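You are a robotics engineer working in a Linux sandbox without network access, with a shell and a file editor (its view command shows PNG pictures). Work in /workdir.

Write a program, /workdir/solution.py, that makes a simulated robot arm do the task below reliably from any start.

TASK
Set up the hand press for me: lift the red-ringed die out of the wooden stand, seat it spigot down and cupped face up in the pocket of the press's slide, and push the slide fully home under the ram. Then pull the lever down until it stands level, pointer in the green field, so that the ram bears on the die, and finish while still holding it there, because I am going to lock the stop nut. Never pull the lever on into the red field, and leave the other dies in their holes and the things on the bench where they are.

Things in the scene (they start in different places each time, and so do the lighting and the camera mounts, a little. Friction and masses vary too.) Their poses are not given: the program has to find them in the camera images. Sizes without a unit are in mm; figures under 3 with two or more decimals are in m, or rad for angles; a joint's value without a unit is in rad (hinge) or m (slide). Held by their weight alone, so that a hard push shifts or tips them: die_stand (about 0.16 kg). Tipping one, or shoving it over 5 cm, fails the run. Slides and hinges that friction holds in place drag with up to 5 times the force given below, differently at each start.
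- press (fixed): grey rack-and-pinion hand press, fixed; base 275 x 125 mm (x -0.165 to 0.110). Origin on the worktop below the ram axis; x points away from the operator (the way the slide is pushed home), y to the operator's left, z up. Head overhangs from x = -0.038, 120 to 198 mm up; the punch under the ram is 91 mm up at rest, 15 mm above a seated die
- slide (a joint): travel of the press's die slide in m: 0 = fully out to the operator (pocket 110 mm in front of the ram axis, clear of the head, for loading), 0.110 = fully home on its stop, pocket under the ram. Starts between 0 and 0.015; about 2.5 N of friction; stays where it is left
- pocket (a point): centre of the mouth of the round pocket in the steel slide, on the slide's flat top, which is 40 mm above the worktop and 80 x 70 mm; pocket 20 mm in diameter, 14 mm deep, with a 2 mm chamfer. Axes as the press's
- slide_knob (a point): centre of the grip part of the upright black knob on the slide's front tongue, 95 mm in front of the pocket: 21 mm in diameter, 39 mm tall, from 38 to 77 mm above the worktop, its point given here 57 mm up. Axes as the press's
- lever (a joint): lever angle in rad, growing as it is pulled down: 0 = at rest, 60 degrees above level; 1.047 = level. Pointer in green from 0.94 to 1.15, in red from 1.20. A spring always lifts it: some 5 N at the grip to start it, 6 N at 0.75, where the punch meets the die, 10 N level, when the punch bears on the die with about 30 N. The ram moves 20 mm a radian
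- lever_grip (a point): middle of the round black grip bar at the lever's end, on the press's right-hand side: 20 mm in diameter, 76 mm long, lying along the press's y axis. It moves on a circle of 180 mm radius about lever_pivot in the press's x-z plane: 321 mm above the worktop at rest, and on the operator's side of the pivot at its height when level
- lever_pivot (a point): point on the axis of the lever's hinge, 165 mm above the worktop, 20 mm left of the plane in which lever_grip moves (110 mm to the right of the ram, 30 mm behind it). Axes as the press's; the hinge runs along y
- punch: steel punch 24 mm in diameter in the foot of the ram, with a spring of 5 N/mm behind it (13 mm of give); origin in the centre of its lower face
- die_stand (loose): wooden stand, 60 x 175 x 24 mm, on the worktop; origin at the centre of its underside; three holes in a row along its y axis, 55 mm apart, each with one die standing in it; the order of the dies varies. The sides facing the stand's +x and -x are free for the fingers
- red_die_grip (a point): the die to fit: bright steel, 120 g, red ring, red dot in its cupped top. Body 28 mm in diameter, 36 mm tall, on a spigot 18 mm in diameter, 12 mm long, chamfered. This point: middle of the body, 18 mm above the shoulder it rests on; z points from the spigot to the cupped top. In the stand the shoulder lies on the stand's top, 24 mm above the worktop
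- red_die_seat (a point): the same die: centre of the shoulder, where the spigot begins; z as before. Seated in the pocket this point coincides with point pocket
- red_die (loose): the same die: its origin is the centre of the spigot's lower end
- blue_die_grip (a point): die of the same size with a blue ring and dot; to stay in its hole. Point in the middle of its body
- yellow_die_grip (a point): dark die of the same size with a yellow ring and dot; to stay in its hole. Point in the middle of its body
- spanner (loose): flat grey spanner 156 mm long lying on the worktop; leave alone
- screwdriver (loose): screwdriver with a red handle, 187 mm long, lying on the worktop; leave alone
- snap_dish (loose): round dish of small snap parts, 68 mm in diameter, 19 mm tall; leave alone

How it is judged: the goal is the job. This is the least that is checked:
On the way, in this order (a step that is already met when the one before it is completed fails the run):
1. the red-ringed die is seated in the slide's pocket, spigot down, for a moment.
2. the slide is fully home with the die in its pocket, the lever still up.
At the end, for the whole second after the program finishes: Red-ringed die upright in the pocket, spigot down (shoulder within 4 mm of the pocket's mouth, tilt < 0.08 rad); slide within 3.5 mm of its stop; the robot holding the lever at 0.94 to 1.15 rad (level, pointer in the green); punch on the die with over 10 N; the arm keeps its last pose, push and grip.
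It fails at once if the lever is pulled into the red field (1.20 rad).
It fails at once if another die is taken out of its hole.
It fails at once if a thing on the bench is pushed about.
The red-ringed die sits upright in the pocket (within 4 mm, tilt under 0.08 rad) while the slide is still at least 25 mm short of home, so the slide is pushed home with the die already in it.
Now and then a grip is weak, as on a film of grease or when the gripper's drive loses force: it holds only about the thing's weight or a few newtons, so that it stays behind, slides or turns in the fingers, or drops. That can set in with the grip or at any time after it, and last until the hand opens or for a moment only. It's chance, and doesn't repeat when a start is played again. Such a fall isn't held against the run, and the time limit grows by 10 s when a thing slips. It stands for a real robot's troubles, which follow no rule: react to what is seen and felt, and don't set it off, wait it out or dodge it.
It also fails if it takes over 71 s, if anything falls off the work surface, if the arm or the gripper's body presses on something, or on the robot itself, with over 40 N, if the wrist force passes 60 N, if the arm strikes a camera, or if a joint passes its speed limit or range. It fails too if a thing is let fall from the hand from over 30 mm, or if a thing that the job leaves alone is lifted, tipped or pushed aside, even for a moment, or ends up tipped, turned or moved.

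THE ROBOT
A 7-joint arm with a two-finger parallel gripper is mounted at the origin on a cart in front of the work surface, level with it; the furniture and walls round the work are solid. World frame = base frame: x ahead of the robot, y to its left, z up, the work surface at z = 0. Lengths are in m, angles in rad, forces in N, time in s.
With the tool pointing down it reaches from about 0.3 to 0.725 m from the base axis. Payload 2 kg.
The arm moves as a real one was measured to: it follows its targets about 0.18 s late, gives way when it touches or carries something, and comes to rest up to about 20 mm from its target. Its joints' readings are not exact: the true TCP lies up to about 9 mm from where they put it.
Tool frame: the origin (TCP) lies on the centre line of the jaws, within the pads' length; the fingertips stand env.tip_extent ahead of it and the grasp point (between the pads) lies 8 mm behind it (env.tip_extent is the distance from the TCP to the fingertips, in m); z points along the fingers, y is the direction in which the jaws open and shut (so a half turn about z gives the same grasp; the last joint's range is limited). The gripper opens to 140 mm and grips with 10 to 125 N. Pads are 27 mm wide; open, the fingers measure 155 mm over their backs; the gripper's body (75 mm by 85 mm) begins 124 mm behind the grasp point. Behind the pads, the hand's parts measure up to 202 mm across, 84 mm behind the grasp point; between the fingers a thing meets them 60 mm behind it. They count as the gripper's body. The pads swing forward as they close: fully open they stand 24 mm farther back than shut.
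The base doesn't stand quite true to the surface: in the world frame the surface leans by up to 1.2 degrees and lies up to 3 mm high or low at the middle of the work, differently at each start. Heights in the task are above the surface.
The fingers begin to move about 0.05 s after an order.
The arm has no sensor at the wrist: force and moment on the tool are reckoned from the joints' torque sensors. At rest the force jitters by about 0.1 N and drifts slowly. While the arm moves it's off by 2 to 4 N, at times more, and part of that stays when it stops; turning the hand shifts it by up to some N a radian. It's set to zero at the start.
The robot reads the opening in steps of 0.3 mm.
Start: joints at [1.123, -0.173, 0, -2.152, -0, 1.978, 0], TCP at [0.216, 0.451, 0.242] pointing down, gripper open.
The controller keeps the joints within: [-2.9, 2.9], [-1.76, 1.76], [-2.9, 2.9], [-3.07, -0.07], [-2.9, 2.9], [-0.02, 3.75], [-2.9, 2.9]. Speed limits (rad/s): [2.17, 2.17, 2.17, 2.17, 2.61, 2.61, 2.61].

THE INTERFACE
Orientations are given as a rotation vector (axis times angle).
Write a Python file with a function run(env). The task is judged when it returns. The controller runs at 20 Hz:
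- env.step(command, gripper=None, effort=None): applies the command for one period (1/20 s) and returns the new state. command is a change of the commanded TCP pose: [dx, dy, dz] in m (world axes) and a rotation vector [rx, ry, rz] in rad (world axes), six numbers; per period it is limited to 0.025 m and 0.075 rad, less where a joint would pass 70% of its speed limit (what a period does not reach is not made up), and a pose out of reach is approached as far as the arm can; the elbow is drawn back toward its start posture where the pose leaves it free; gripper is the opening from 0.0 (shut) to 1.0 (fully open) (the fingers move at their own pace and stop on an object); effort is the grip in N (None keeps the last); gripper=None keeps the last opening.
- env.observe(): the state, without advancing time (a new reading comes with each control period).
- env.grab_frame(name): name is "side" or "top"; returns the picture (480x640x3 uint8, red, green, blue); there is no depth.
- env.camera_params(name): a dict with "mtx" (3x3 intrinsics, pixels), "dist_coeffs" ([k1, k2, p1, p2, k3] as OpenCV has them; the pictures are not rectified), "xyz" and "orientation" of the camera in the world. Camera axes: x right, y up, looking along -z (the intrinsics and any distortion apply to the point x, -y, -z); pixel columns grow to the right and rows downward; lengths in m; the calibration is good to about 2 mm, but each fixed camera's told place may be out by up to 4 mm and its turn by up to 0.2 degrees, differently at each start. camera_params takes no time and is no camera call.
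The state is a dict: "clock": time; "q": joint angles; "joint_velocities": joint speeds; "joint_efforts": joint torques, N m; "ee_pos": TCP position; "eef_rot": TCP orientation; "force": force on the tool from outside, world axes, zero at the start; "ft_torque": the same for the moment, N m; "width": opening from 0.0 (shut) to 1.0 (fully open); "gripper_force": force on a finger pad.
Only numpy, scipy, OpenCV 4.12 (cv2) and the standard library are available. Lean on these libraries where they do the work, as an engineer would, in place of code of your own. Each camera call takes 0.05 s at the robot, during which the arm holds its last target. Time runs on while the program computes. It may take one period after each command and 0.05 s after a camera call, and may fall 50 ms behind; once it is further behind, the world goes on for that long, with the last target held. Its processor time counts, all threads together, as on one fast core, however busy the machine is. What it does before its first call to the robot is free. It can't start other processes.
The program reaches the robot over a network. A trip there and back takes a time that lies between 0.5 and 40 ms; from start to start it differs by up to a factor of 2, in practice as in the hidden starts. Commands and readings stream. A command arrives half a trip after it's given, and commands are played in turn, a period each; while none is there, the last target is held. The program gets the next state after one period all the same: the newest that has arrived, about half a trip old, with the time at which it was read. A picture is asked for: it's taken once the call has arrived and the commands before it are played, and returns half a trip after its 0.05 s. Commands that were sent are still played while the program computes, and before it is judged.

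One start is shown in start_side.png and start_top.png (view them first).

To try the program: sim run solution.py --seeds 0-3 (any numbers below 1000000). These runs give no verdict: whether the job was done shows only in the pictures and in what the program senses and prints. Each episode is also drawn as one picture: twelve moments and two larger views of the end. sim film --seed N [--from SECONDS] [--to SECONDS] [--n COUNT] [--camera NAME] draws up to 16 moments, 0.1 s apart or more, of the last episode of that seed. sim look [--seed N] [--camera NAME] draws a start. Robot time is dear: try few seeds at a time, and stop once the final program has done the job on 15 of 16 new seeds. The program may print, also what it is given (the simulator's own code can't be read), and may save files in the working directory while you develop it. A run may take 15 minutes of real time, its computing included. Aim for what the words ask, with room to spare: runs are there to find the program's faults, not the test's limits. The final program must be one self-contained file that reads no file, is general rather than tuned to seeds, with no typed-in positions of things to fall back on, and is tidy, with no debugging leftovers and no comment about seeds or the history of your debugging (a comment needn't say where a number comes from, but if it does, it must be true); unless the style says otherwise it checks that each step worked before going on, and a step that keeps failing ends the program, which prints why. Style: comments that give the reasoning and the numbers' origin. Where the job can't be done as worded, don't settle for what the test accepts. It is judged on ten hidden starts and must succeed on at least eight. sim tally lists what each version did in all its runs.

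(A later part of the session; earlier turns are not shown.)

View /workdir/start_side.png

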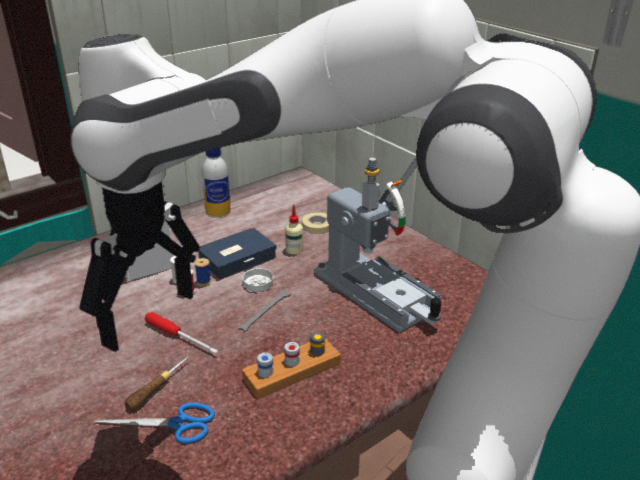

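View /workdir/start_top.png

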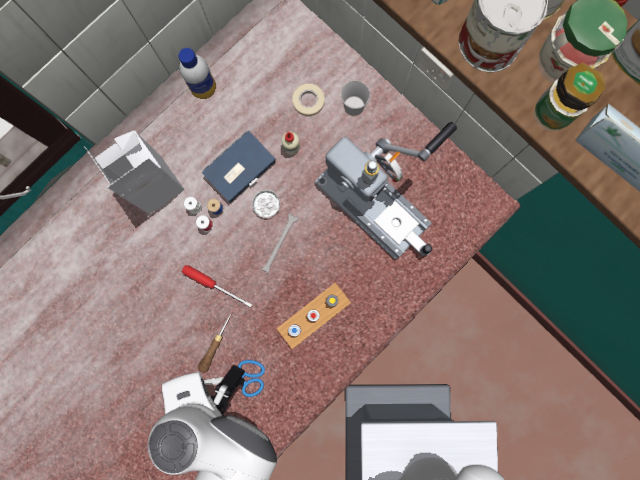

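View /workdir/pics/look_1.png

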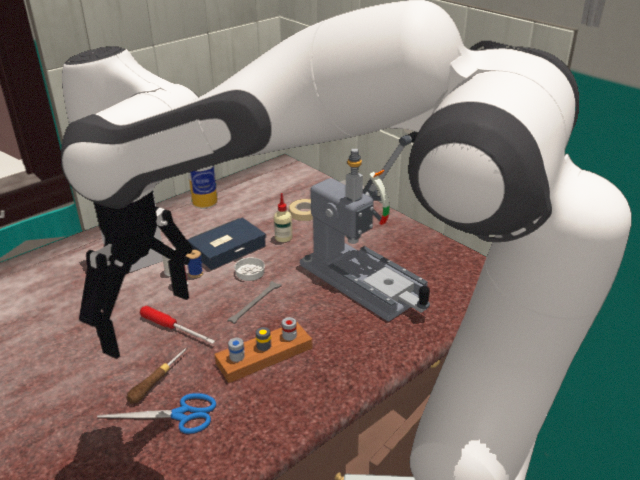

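```bash
cd /workdir; mkdir -p data; cat > cap.py <<'E'
import numpy as np, pickle, time, os
def run(env):
    d={'s':env.observe(),'tip':env.tip_extent}
    for c in ('top','side'):
        d[c]=[env.grab_frame(c) for _ in range(3)]; d[c+'_p']=env.camera_params(c)
    print({k:v for k,v in d.items() if k not in('top','side')}, env.observe()['clock'])
    n=len([f for f in os.listdir('/workdir/data') if f.startswith('cap')])
    k=int(abs(d['top_p']['xyz'][0])*1e7)%100000
    print(k)
    pickle.dump(d,open(f'/workdir/data/cap_{k}.pkl','wb'))
E
time sim run cap.py --seeds 0-5; ls data pics
```

```text
seed 0: ran (1.74 s)
  peaks (forces smoothed over 0.04 s; joint_speed as a share of its limit): {'wrist_N': 0.04, 'joint_speed': 0.0}
  printed:
    {'s': {'clock': 0.0, 'q': array([ 1.12298555e+00, -1.68528552e-01,  2.79322760e-05, -2.15174647e+00,
           -1.56774340e-07,  1.97834530e+00,  2.75786154e-05]), 'joint_velocities': array([-2.47512753e-03, -9.56200261e-04, -2.09980708e-03, -6.98799566e-05,
            1.12747877e-03,  3.94324380e-03,  4.85692138e-04]), 'joint_efforts': array([ -0.15813787, -26.75563803,  -0.32501093,  24.28131096,
             0.63850769,   2.64728452,   0.05228146]), 'ee_pos': array([0.2162863 , 0.45029143, 0.2397345 ]), 'eef_rot': array([ 2.65703108,  1.67135498, -0.00646922]), 'force': array([0., 0., 0.]), 'ft_torque': array([-0.00152335, -0.00098536, -0.00229136]), 'gripper_force': 0.0, 'width': 0.9990571428571428}, 'tip': 0.011, 'top_p': {'mtx': array([[636.81933033,   0.        , 328.03021346],
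           [  0.        , 636.81933033, 229.68627628],
           [  0.        ,   0.        ,   1.        ]]), 'dist_coeffs': array([-0.08013584,  0.        ,  0.        ,  0.        ,  0.        ]), 'xyz': array([0.39813656, 0.23391299, 1.49992909]), 'orientation': array([ 0.12093604, -0.10663054, -1.56438517])}, 'side_p': {'mtx': array([[679.111961  ,   0.        , 323.16365698],
           [  0.        , 679.111961  , 228.42217451],
           [  0.        ,   0.        ,   1.        ]]), 'dist_coeffs': array([0.05502644, 0.        , 0.        , 0.        , 0.        ]), 'xyz': array([-0.56479738,  0.12996524,  0.87550108]), 'orientation': array([ 0.84439723, -0.75702225, -1.37909618])}} 0.4333
    81365
seed 1: ran (1.77 s)
  peaks (forces smoothed over 0.04 s; joint_speed as a share of its limit): {'wrist_N': 0.05, 'joint_speed': 0.0}
  printed:
    {'s': {'clock': 0.0, 'q': array([ 1.12300315e+00, -1.68507692e-01,  2.52155561e-06, -2.15175321e+00,
            4.77128403e-06,  1.97839403e+00, -7.27332713e-06]), 'joint_velocities': array([-2.21173173e-03,  2.63380572e-05,  2.07986863e-03,  1.95502328e-03,
            1.25149536e-03,  1.36512001e-03,  1.11738727e-03]), 'joint_efforts': array([ -0.41772335, -26.2013157 ,  -0.61116191,  24.41392088,
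             0.66095927,   2.70235583,   0.05303755]), 'ee_pos': array([0.21629318, 0.45030123, 0.23972511]), 'eef_rot': array([ 2.65702574,  1.67139881, -0.0064486 ]), 'force': array([0., 0., 0.]), 'ft_torque': array([ 0.00226113, -0.00517337,  0.00153059]), 'gripper_force': 0.0, 'width': 0.9990571428571428}, 'tip': 0.011, 'top_p': {'mtx': array([[636.81933033,   0.        , 328.03021346],
           [  0.        , 636.81933033, 229.68627628],
           [  0.        ,   0.        ,   1.        ]]), 'dist_coeffs': array([-0.08013584,  0.        ,  0.        ,  0.        ,  0.        ]), 'xyz': array([0.42463389, 0.2408017 , 1.49679605]), 'orientation': array([ 0.07552769, -0.08829038, -1.58799999])}, 'side_p': {'mtx': array([[679.111961  ,   0.        , 323.16365698],
           [  0.        , 679.111961  , 228.42217451],
           [  0.        ,   0.        ,   1.        ]]), 'dist_coeffs': array([0.05502644, 0.        , 0.        , 0.        , 0.        ]), 'xyz': array([-0.53256505,  0.145906  ,  0.9149583 ]), 'orientation': array([ 0.78992085, -0.73896511, -1.38595661])}} 0.4667
    46338
seed 2: ran (1.79 s)
  peaks (forces smoothed over 0.04 s; joint_speed as a share of its limit): {'wrist_N': 0.03, 'joint_speed': 0.0}
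  printed:
    {'s': {'clock': 0.0, 'q': array([ 1.12302682e+00, -1.68511824e-01,  1.47259632e-05, -2.15174956e+00,
           -1.42251664e-05,  1.97840474e+00,  4.56667942e-06]), 'joint_velocities': array([ 0.00141104,  0.00117324,  0.00133078, -0.00267277,  0.00114963,
            0.00132755,  0.00030565]), 'joint_efforts': array([-9.39441128e-02, -2.68724323e+01, -2.81738384e-01,  2.42573526e+01,
            6.47950196e-01,  2.63919558e+00,  1.92619662e-02]), 'ee_pos': array([0.21628442, 0.4503116 , 0.23972982]), 'eef_rot': array([ 2.65699385,  1.67143702, -0.00640767]), 'force': array([0., 0., 0.]), 'ft_torque': array([ 0.00056946,  0.0029709 , -0.00161806]), 'gripper_force': 0.0, 'width': 0.9990571428571428}, 'tip': 0.011, 'top_p': {'mtx': array([[636.81933033,   0.        , 328.03021346],
           [  0.        , 636.81933033, 229.68627628],
           [  0.        ,   0.        ,   1.        ]]), 'dist_coeffs': array([-0.08013584,  0.        ,  0.        ,  0.        ,  0.        ]), 'xyz': array([0.37903513, 0.21150122, 1.51939222]), 'orientation': array([ 0.12759771, -0.09885149, -1.5980402 ])}, 'side_p': {'mtx': array([[679.111961  ,   0.        , 323.16365698],
           [  0.        , 679.111961  , 228.42217451],
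           [  0.        ,   0.        ,   1.        ]]), 'dist_coeffs': array([0.05502644, 0.        , 0.        , 0.        , 0.        ]), 'xyz': array([-0.54617335,  0.12630633,  0.88525816]), 'orientation': array([ 0.85666582, -0.74230559, -1.35958956])}} 0.475
    90351
seed 3: ran (1.8 s)
  peaks (forces smoothed over 0.04 s; joint_speed as a share of its limit): {'wrist_N': 0.04, 'joint_speed': 0.0}
  printed:
    {'s': {'clock': 0.0, 'q': array([ 1.12300994e+00, -1.68513570e-01, -2.88622662e-06, -2.15175012e+00,
            2.83582462e-05,  1.97838117e+00,  1.00698755e-05]), 'joint_velocities': array([ 4.03398434e-04,  1.61016794e-03, -4.31126704e-04, -1.42164830e-03,
           -4.13860975e-05, -1.39086202e-03, -1.49091925e-04]), 'joint_efforts': array([  0.40933489, -26.85008221,   0.28415621,  24.22913175,
             0.66591988,   2.65631766,   0.05644072]), 'ee_pos': array([0.21628546, 0.45030213, 0.2397284 ]), 'eef_rot': array([ 2.6570612 ,  1.67137422, -0.0064726 ]), 'force': array([0., 0., 0.]), 'ft_torque': array([-0.00150488, -0.00209206, -0.00319912]), 'gripper_force': 0.0, 'width': 0.9990571428571428}, 'tip': 0.011, 'top_p': {'mtx': array([[636.81933033,   0.        , 328.03021346],
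           [  0.        , 636.81933033, 229.68627628],
           [  0.        ,   0.        ,   1.        ]]), 'dist_coeffs': array([-0.08013584,  0.        ,  0.        ,  0.        ,  0.        ]), 'xyz': array([0.36982497, 0.22333177, 1.50992354]), 'orientation': array([ 0.12443541, -0.10805322, -1.58080583])}, 'side_p': {'mtx': array([[679.111961  ,   0.        , 323.16365698],
           [  0.        , 679.111961  , 228.42217451],
           [  0.        ,   0.        ,   1.        ]]), 'dist_coeffs': array([0.05502644, 0.        , 0.        , 0.        , 0.        ]), 'xyz': array([-0.58279879,  0.13024446,  0.86171601]), 'orientation': array([ 0.8282197 , -0.77491823, -1.30601866])}} 0.4833
    98249
seed 4: ran (1.77 s)
  peaks (forces smoothed over 0.04 s; joint_speed as a share of its limit): {'wrist_N': 0.05, 'joint_speed': 0.0}
  printed:
    {'s': {'clock': 0.0, 'q': array([ 1.12300736e+00, -1.68506461e-01,  9.66136484e-06, -2.15172475e+00,
            8.65538913e-06,  1.97838343e+00, -2.80218119e-05]), 'joint_velocities': array([-7.88690614e-04, -7.78020703e-04, -1.15654632e-03,  1.96710889e-04,
            6.17885988e-04, -8.73766803e-04,  3.17230708e-05]), 'joint_efforts': array([-2.71707594e-01, -2.62524236e+01, -4.88957463e-01,  2.43854083e+01,
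            6.33377481e-01,  2.73279707e+00,  1.30786149e-02]), 'ee_pos': array([0.21629079, 0.45031147, 0.239737  ]), 'eef_rot': array([ 2.65700954,  1.67144507, -0.00642852]), 'force': array([0., 0., 0.]), 'ft_torque': array([ 0.0059421 , -0.00426787,  0.00638114]), 'gripper_force': 0.0, 'width': 0.9990571428571428}, 'tip': 0.011, 'top_p': {'mtx': array([[636.81933033,   0.        , 328.03021346],
           [  0.        , 636.81933033, 229.68627628],
           [  0.        ,   0.        ,   1.        ]]), 'dist_coeffs': array([-0.08013584,  0.        ,  0.        ,  0.        ,  0.        ]), 'xyz': array([0.41919565, 0.242931  , 1.49658329]), 'orientation': array([ 0.0985871 , -0.1152324 , -1.59882444])}, 'side_p': {'mtx': array([[679.111961  ,   0.        , 323.16365698],
           [  0.        , 679.111961  , 228.42217451],
           [  0.        ,   0.        ,   1.        ]]), 'dist_coeffs': array([0.05502644, 0.        , 0.        , 0.        , 0.        ]), 'xyz': array([-0.54781388,  0.15006773,  0.91353862]), 'orientation': array([ 0.79797254, -0.77239989, -1.34546954])}} 0.4583
    91956
seed 5: ran (1.77 s)
  peaks (forces smoothed over 0.04 s; joint_speed as a share of its limit): {'wrist_N': 0.04, 'joint_speed': 0.0}
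  printed:
    {'s': {'clock': 0.0, 'q': array([ 1.12301107e+00, -1.68530273e-01,  5.10997718e-06, -2.15177904e+00,
            1.18941143e-05,  1.97835808e+00, -3.37069879e-05]), 'joint_velocities': array([-0.00130301, -0.00223271,  0.00047517, -0.00096091,  0.00078518,
           -0.00276458, -0.00167764]), 'joint_efforts': array([ -0.19705489, -26.94063596,  -0.39701276,  24.20741005,
             0.62246382,   2.62865013,   0.06466942]), 'ee_pos': array([0.21627766, 0.45028546, 0.23972112]), 'eef_rot': array([ 2.65698391,  1.67143565, -0.00650578]), 'force': array([0., 0., 0.]), 'ft_torque': array([-0.00050218,  0.00134417,  0.00215471]), 'gripper_force': 0.0, 'width': 0.9990571428571428}, 'tip': 0.011, 'top_p': {'mtx': array([[636.81933033,   0.        , 328.03021346],
           [  0.        , 636.81933033, 229.68627628],
           [  0.        ,   0.        ,   1.        ]]), 'dist_coeffs': array([-0.08013584,  0.        ,  0.        ,  0.        ,  0.        ]), 'xyz': array([0.3760054 , 0.21207381, 1.52016872]), 'orientation': array([ 0.1310383 , -0.10814862, -1.58702182])}, 'side_p': {'mtx': array([[679.111961  ,   0.        , 323.16365698],
           [  0.        , 679.111961  , 228.42217451],
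           [  0.        ,   0.        ,   1.        ]]), 'dist_coeffs': array([0.05502644, 0.        , 0.        , 0.        , 0.        ]), 'xyz': array([-0.53519279,  0.1197949 ,  0.87897129]), 'orientation': array([ 0.84608566, -0.72325531, -1.35783394])}} 0.4583
    60054
6 run
data:
cap_46338.pkl
cap_60054.pkl
cap_81365.pkl
cap_90351.pkl
cap_91956.pkl
cap_98249.pkl

pics:
look_1.png

real	0m48.858s
user	0m0.052s
sys	0m0.009s
```

```bash
cd /workdir; cd data; i=0; for k in 81365 46338 90351 98249 91956 60054; do mv cap_$k.pkl s$i.pkl; i=$((i+1)); done; cd ..; cat > v1.py <<'E'
import pickle,cv2,numpy as np
D=[pickle.load(open(f'data/s{i}.pkl','rb')) for i in range(6)]
for c in('top','side'):
    im=[d[c][0][...,::-1] for d in D]
    cv2.imwrite(f'pics/m_{c}.png',np.vstack([np.hstack(im[:3]),np.hstack(im[3:])]))
d=D[0]
t=np.mean(d['top'],0).astype(np.uint8)[...,::-1]; s=np.mean(d['side'],0).astype(np.uint8)[...,::-1]
print(np.std(np.array(d['top'],float),0).mean())
cv2.imwrite('pics/z_top.png',cv2.resize(t[110:360,260:480],None,fx=5,fy=5,interpolation=cv2.INTER_CUBIC))
cv2.imwrite('pics/z_side.png',cv2.resize(s[140:400,230:460],None,fx=5,fy=5,interpolation=cv2.INTER_CUBIC))
E
python3 v1.py
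```

View /workdir/pics/m_top.png

View /workdir/pics/m_side.png

View /workdir/pics/z_top.png

View /workdir/pics/z_side.png

```text
0.21480918464216775
```

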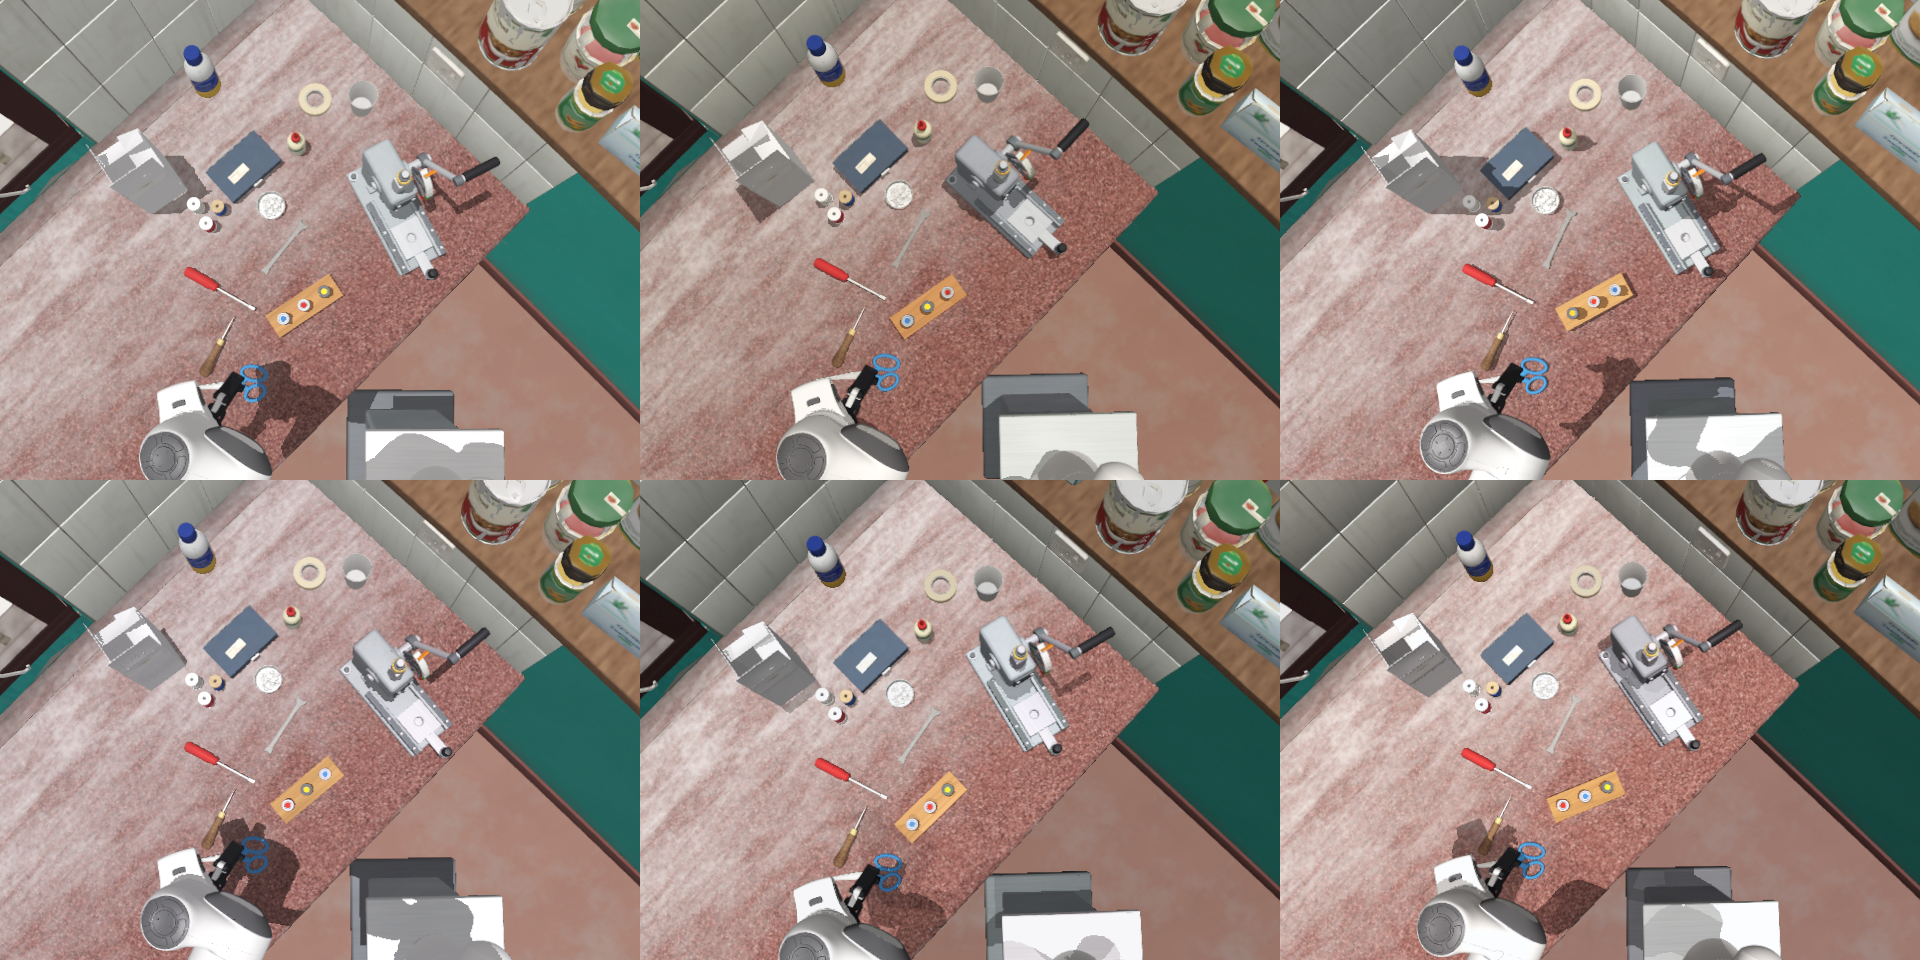

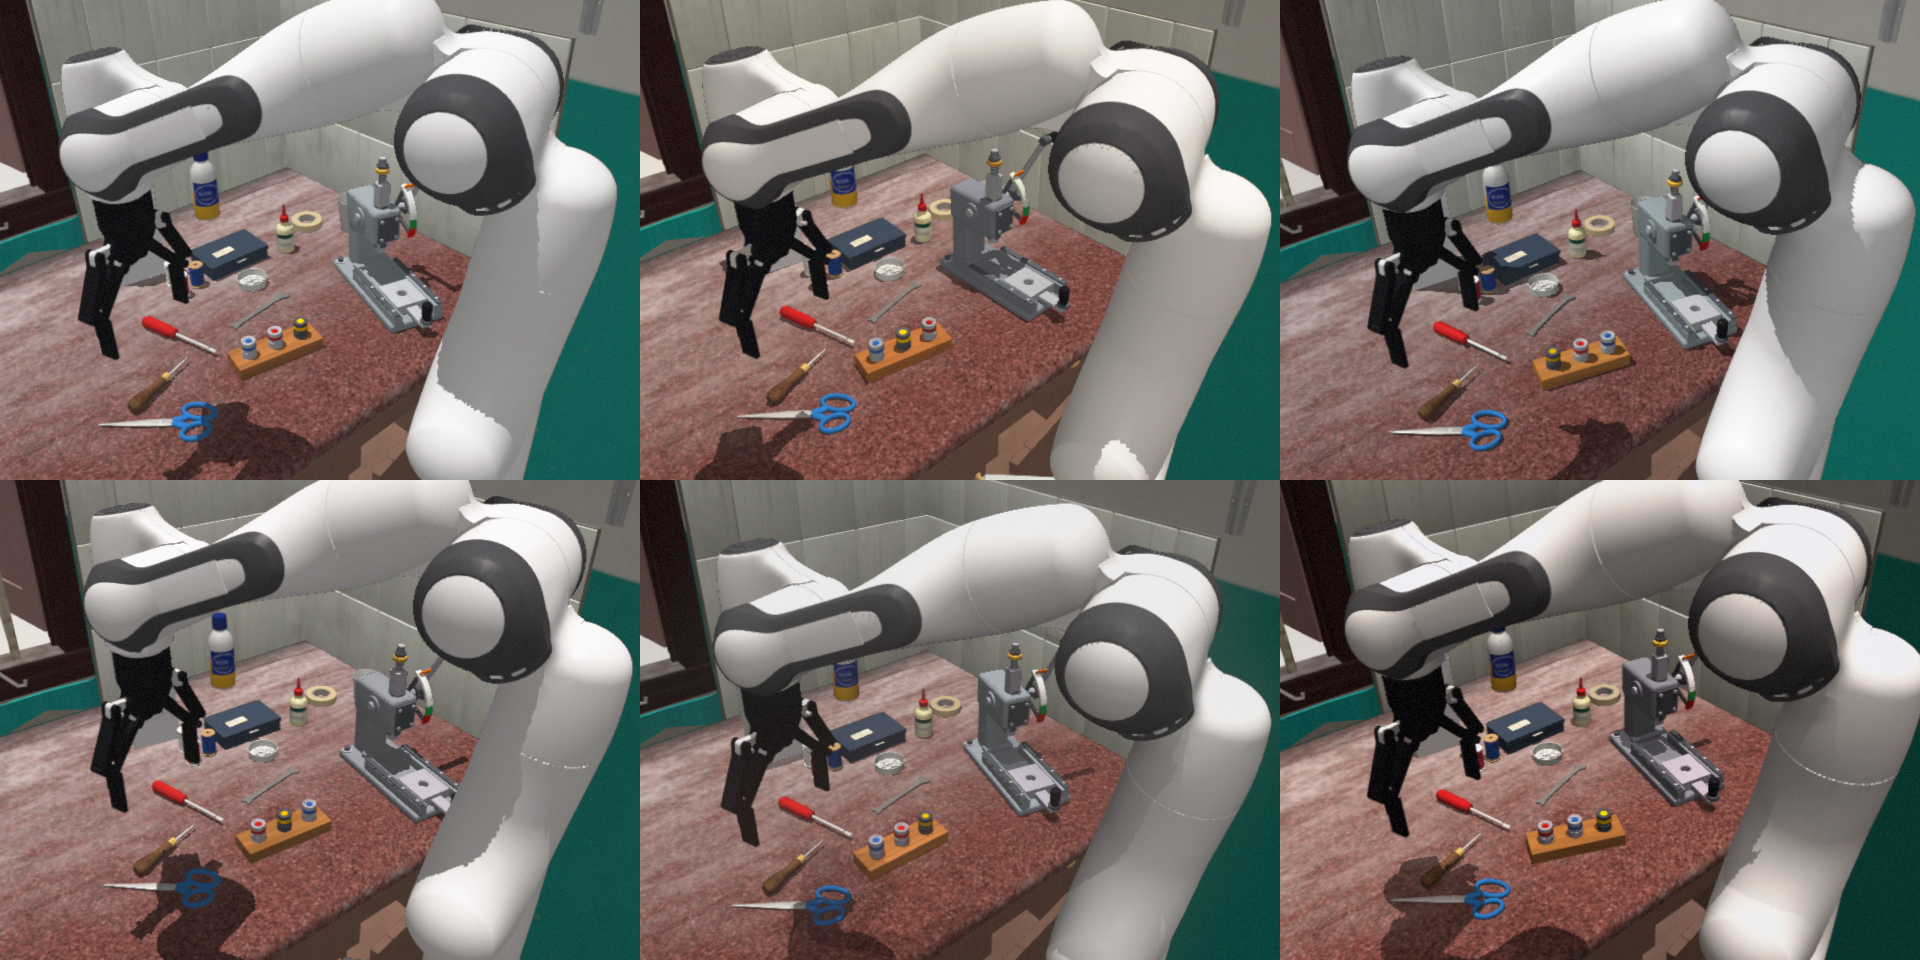

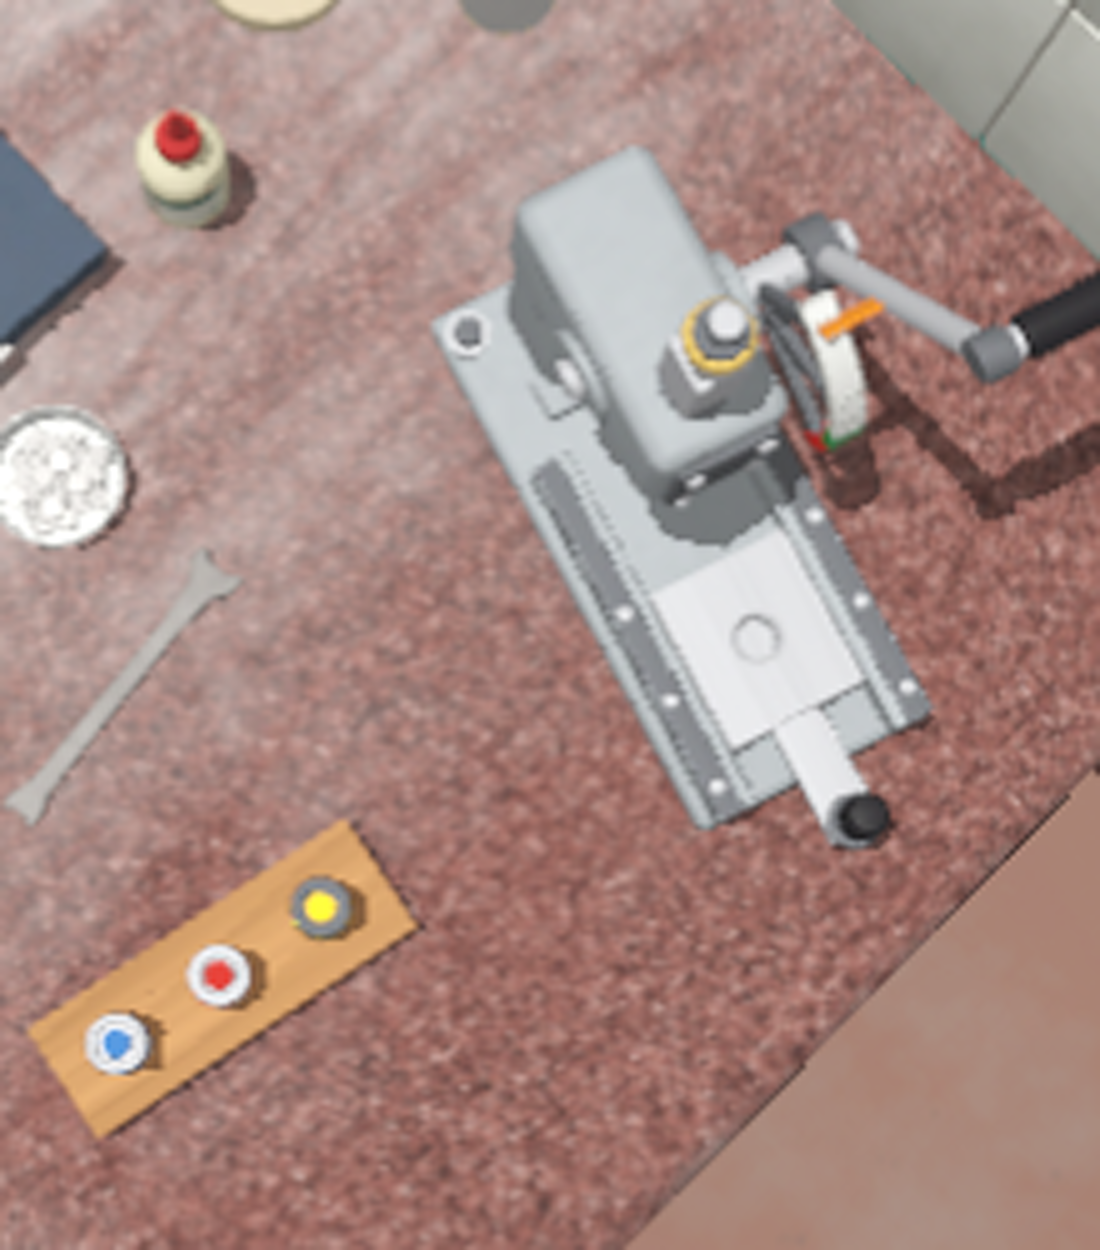

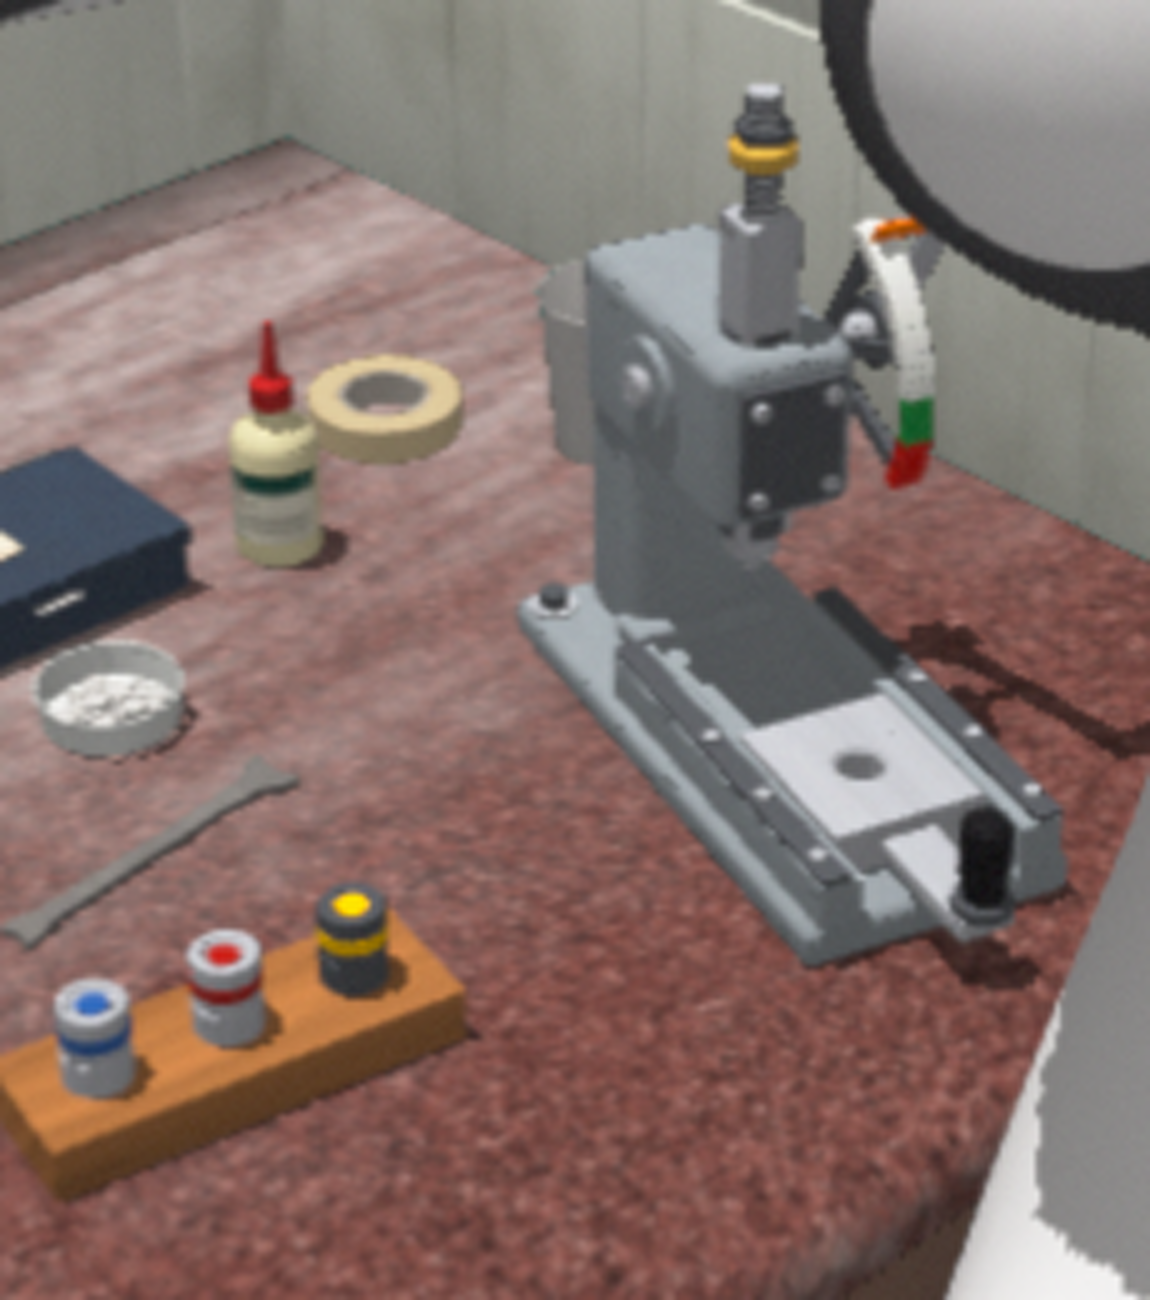

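```bash
cd /workdir; cat > geo.py <<'E'
import pickle,cv2,numpy as np
from scipy.spatial.transform import Rotation as Rot
class Cam:
    def __init__(s,p):
        s.K=p['mtx'];s.d=p['dist_coeffs'];s.c=np.array(p['xyz']);s.R=Rot.from_rotvec(p['orientation']).as_matrix()@np.diag([1,-1,-1.])
    def proj(s,P):
        P=np.asarray(P,float);q=(P-s.c)@s.R;xy=q[...,:2]/q[...,2:];r2=(xy**2).sum(-1,keepdims=True)
        return xy*(1+s.d[0]*r2)*s.K[0,0]+s.K[:2,2]
    def ray(s,uv):
        n=cv2.undistortPoints(np.array(uv,float).reshape(1,1,2),s.K,s.d).ravel();r=s.R@np.r_[n,1];return r/np.linalg.norm(r)
    def at(s,uv,z):
        r=s.ray(uv);return s.c+r*(z-s.c[2])/r[2]
def tri(cs,uvs):
    A=0;b=0
    for c,u in zip(cs,uvs):
        r=c.ray(u);M=np.eye(3)-np.outer(r,r);A=A+M;b=b+M@c.c
    p=np.linalg.solve(A,b);return p,[np.round(c.proj(p)-u,1) for c,u in zip(cs,uvs)]
def load(i):
    d=pickle.load(open(f'data/s{i}.pkl','rb'));return d,Cam(d['top_p']),Cam(d['side_p'])
np.set_printoptions(precision=4,suppress=True,linewidth=160)
E
cat > v2.py <<'E'
from geo import *
d,T,S=load(0)
t=lambda x,y:np.array([260+(x-2)/5,110+(y-2)/5]); s=lambda x,y:np.array([230+(x-2)/5,140+(y-2)/5])
F={'pocket':(t(756,638),s(860,766)),'red':(t(218,975),s(224,955)),'blue':(t(117,1044),s(92,1004)),'yel':(t(321,907),s(352,905)),'nut':(t(719,335),s(764,151)),'rodtop':(t(728,320),s(764,92)),'knobtop':(t(864,815),s(987,820)),
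'sl1':(t(652,594),s(746,731)),'sl2':(t(785,525),s(886,690)),'sl3':(t(733,750),s(838,838)),'bolt':(t(468,330),s(553,593)),
'scrL1':(t(624,612),s(711,736)),'scrL2':(t(670,700),s(763,793)),'scrL3':(t(717,787),s(818,854)),'scrR1':(t(815,515),s(917,676)),'scrR2':(t(861,600),s(973,731)),'scrR3':(t(907,687),s(1032,790)),
'ptr':(t(825,333),s(875,236)),'green':(t(845,437),s(916,400)),'basec':(t(706,828),s(812,945)),'headc':(t(520,210),s(590,258))}
P={}
for k,v in F.items():
    P[k],e=tri([T,S],v);print(k,P[k],e)
dv=P['scrL1']-P['scrL3']+P['scrR1']-P['scrR3'];yaw=np.arctan2(dv[1],dv[0]);print(np.degrees(yaw))
R=Rot.from_euler('z',yaw).as_matrix();o=P['nut']*[1,1,0]
for k in P:print(k,(P[k]-o)@R)
print('corner',tri([T,S],[np.array([306,-10.]),s(290,138)]))
for uv in[(528,211),(483,262),(430,118),(300,440)]:print(uv,T.at(uv,0))
for z in(.3,.4,.5,.6):print(z,[T.at(uv,z) for uv in[(385,0),(640,235)]])
E
python3 v2.py
```

```text
pocket [0.5957 0.0562 0.0287] [array([-0.6,  0. ]), array([ 0.7, -0.1])]
red [0.4379 0.3041 0.052 ] [array([-0.4,  0.1]), array([ 0.5, -0. ])]
blue [0.4066 0.3495 0.0536] [array([-0.5,  0.1]), array([ 0.6, -0. ])]
yel [0.4688 0.2578 0.0522] [array([-0.5,  0.1]), array([ 0.6, -0. ])]
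nut [0.6838 0.0985 0.271 ] [array([-0.8,  0. ]), array([ 0.7, -0.1])]
rodtop [0.6836 0.0984 0.2974] [array([-1.1,  0.1]), array([ 1. , -0.1])]
knobtop [0.5103 0.0123 0.0658] [array([-0.3,  0. ]), array([ 0.4, -0. ])]
sl1 [0.6159 0.1042 0.0314] [array([-0.4,  0. ]), array([ 0.4, -0. ])]
sl2 [0.6488 0.0425 0.0306] [array([-0.8,  0. ]), array([ 0.9, -0.1])]
sl3 [0.543  0.0676 0.0311] [array([-0.5,  0. ]), array([ 0.6, -0.1])]
bolt [0.7452 0.1902 0.0158] [array([-0.7,  0.1]), array([ 0.8, -0.1])]
scrL1 [0.6068 0.1183 0.0352] [array([-0.7,  0. ]), array([ 0.7, -0.1])]
scrL2 [0.5656 0.0973 0.0364] [array([-0.6,  0. ]), array([ 0.7, -0.1])]
scrL3 [0.5253 0.0761 0.0365] [array([-0.6,  0. ]), array([ 0.7, -0.1])]
scrR1 [0.6528 0.0291 0.0353] [array([-0.9,  0. ]), array([ 0.9, -0.1])]
scrR2 [0.6128 0.0082 0.0352] [array([-0.8,  0. ]), array([ 0.9, -0.1])]
scrR3 [ 0.5721 -0.0127  0.0349] [array([-0.7,  0. ]), array([ 0.8, -0.1])]
ptr [0.6951 0.051  0.2267] [array([-1.2,  0.1]), array([ 1.2, -0.2])]
green [0.6638 0.0341 0.1664] [array([-0.9,  0. ]), array([ 0.9, -0.1])]
basec [0.5088 0.0781 0.0036] [array([-0.7,  0. ]), array([ 0.8, -0.1])]
headc [0.7586 0.1724 0.1828] [array([-0.5,  0. ]), array([ 0.5, -0. ])]
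27.412114673568134
pocket [-0.0978  0.0031  0.0287]
red [-0.1237  0.2957  0.052 ]
blue [-0.1306  0.3504  0.0536]
yel [-0.1176  0.2404  0.0522]
nut [0.    0.    0.271]
rodtop [-0.0002  0.      0.2974]
knobtop [-0.1938  0.0034  0.0658]
sl1 [-0.0577  0.0363  0.0314]
sl2 [-0.0569 -0.0336  0.0306]
sl3 [-0.1393  0.0374  0.0311]
bolt [0.0966 0.0531 0.0158]
scrL1 [-0.0593  0.053   0.0352]
scrL2 [-0.1055  0.0534  0.0364]
scrL3 [-0.1511  0.0531  0.0365]
scrR1 [-0.0595 -0.0473  0.0353]
scrR2 [-0.1047 -0.0475  0.0352]
scrR3 [-0.1504 -0.0473  0.0349]
ptr [-0.0119 -0.0474  0.2267]
green [-0.0475 -0.048   0.1664]
basec [-0.1648  0.0624  0.0036]
headc [0.1004 0.0311 0.1828]
corner (array([1.2168, 0.3337, 0.0242]), [array([-11.2,   1.7]), array([ 9.8, -0.9])])
(528, 211) [ 0.6638 -0.2324  0.    ]
(483, 262) [ 0.5407 -0.1195  0.    ]
(430, 118) [ 0.8944 -0.0007  0.    ]
(300, 440) [0.1299 0.3103 0.    ]
0.3 [array([1.0455, 0.1313, 0.3   ]), array([ 0.5646, -0.3576,  0.3   ])]
0.4 [array([0.9915, 0.1399, 0.4   ]), array([ 0.5507, -0.3083,  0.4   ])]
0.5 [array([0.9376, 0.1484, 0.5   ]), array([ 0.5368, -0.259 ,  0.5   ])]
0.6 [array([0.8836, 0.157 , 0.6   ]), array([ 0.523 , -0.2097,  0.6   ])]
```

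```bash
cd /workdir; cat > v3.py <<'E'
from geo import *
d,T,S=load(0)
n=np.array([-.71,.70,0]);p0=np.array([.664,-.232,0])
def wall(c,uv):
    r=c.ray(uv);return c.c+r*((p0-c.c)@n)/(r@n)
for uv in[(500,0),(640,0),(600,30),(560,50)]:print(uv,wall(S,uv))
for uv in[(385,0),(640,235),(450,65)]:print('top',uv,wall(T,uv))
for z in np.arange(.3,.95,.1):print(round(z,1),[(T.at(uv,z)-p0)@n for uv in[(385,0),(640,235)]])
print(T.at((480,167),.321),(T.at((497,162),.321)-p0)@n)
d,T,S=load(2)
cv2.imwrite('pics/t.png',np.hstack([cv2.resize(d[c][0][:240,320:,::-1],None,fx=3,fy=3) for c in('top','side')]))
E
python3 v3.py
```

View /workdir/pics/t.png

```text
(500, 0) [ 0.7785 -0.1159  0.5768]
(640, 0) [ 0.5959 -0.301   0.6112]
(600, 30) [ 0.6353 -0.2612  0.5551]
(560, 50) [ 0.6822 -0.2135  0.5088]
top (385, 0) [1.0253 0.1345 0.3373]
top (640, 235) [ 0.5592 -0.3383  0.3391]
top (450, 65) [0.8991 0.0065 0.3155]
0.3 [np.float64(-0.016506395177873383), np.float64(-0.017356108807115724)]
0.4 [np.float64(0.027780265938335887), np.float64(0.02700136596298827)]
0.5 [np.float64(0.0720669270545452), np.float64(0.07135884073309233)]
0.6 [np.float64(0.11635358817075464), np.float64(0.11571631550319646)]
0.7 [np.float64(0.16064024928696394), np.float64(0.16007379027330051)]
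0.8 [np.float64(0.20492691040317332), np.float64(0.20443126504340456)]
0.9 [np.float64(0.24921357151938264), np.float64(0.24878873981350855)]
[ 0.6917 -0.0439  0.321 ] 0.08175890728500393
```

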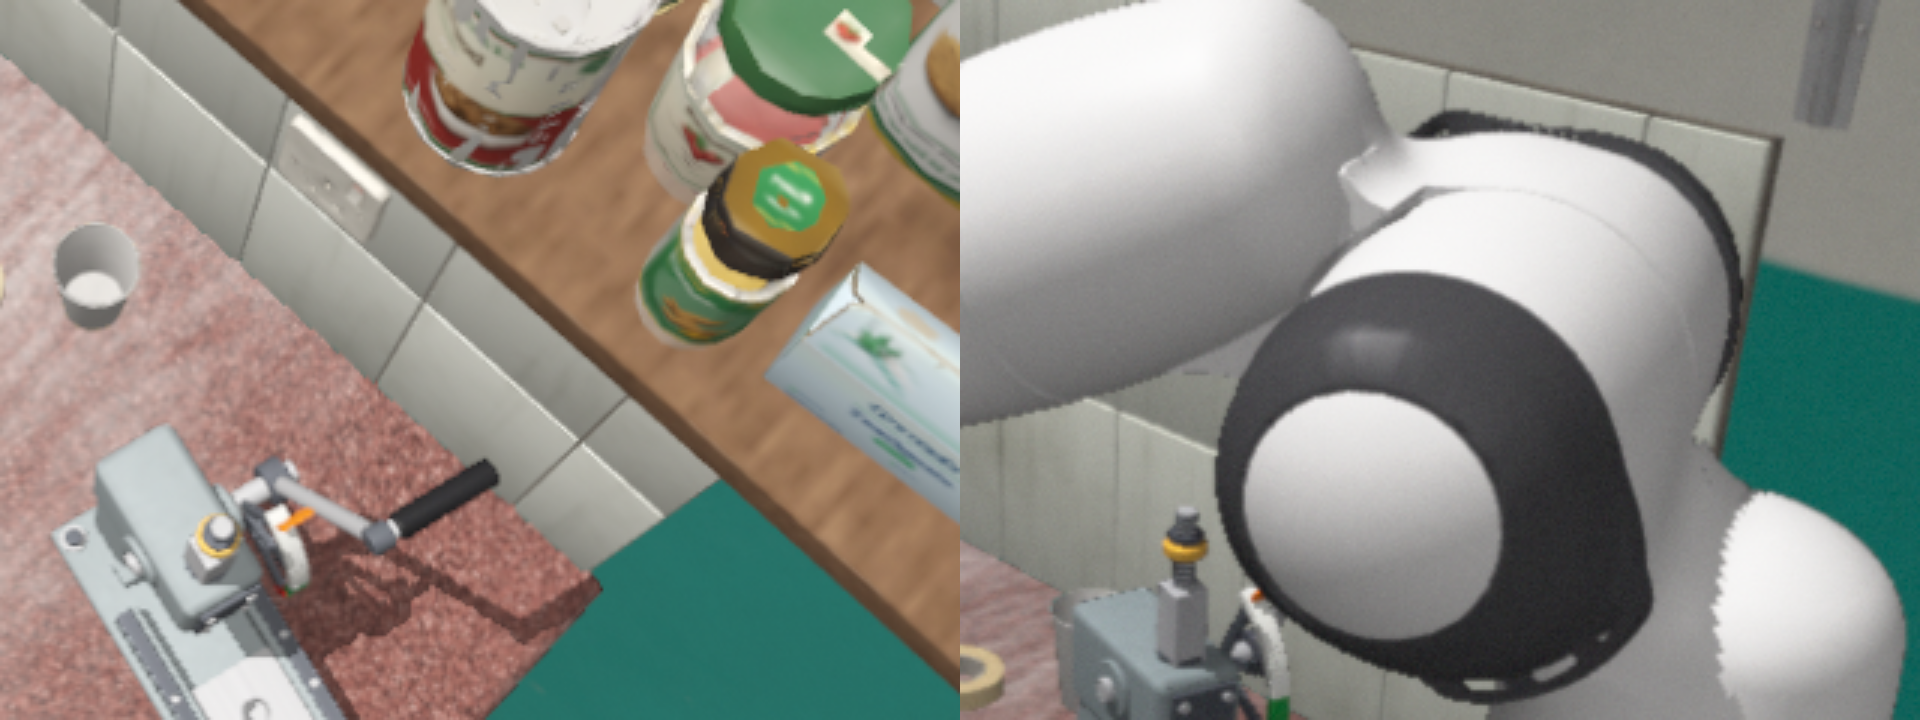

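```bash
cd /workdir; cat > v4.py <<'E'
from geo import *
from scipy import ndimage as ndi
out=[];out2=[]
for i in range(6):
    d,T,S=load(i);im=d['top'][0]
    hsv=cv2.cvtColor(im,cv2.COLOR_RGB2HSV)
    m=(hsv[...,0]>17)&(hsv[...,0]<30)&(hsv[...,1]>100)&(hsv[...,2]>120);m[:,:330]=0;m[:,440:]=0;m[220:]=0;m[:140]=0
    l,n=ndi.label(cv2.dilate(m.astype('u1'),np.ones((2,2))));k=np.argmax(np.bincount(l.ravel())[1:])+1
    y,x=np.nonzero((l==k)&m);nut=T.at([(x.min()+x.max())/2,(y.min()+y.max())/2],.28)
    v=im.max(2).astype(float);v=cv2.blur(v,(5,5));v[:235]=255;v[290:]=255;v[:,:400]=255;v[:,460:]=255
    y,x=np.unravel_index(v.argmin(),v.shape);kn=T.at([x,y],.07);dv=nut-kn;yaw=np.arctan2(dv[1],dv[0]);print(nut,np.degrees(yaw),np.hypot(*dv[:2]),v.min())
    R=Rot.from_euler('z',yaw).as_matrix()
    gx,gy=np.meshgrid(np.arange(-.01,-.235,-.0004),np.arange(.08,-.08,-.0004),indexing='ij')
    P=np.stack([gx,gy,gx*0+.04],-1)@R.T+nut*[1,1,0]
    uv=T.proj(P).astype('f4');out.append(cv2.remap(im,uv,None,cv2.INTER_CUBIC)[...,::-1])
    uv=S.proj(P).astype('f4');out2.append(cv2.remap(d['side'][0],uv,None,cv2.INTER_CUBIC)[...,::-1])
cv2.imwrite('pics/t.png',np.vstack([np.hstack(out),np.hstack(out2)]))
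E
python3 v4.py
```

View /workdir/pics/t.png

```text
[0.678  0.0969 0.28  ] 25.14978118632577 0.19164607203151693 57.96
[0.6699 0.1614 0.28  ] 43.7182652651466 0.1990953963293669 41.04
[0.6563 0.1005 0.28  ] 28.51658934544681 0.1982580550074929 60.72
[0.6362 0.095  0.28  ] 37.55928007767911 0.1923436560578823 68.56
[0.6917 0.1234 0.28  ] 27.465395823079156 0.19781335944144682 53.44
[0.6849 0.1413 0.28  ] 29.65767976926157 0.19820739430448364 58.24
```

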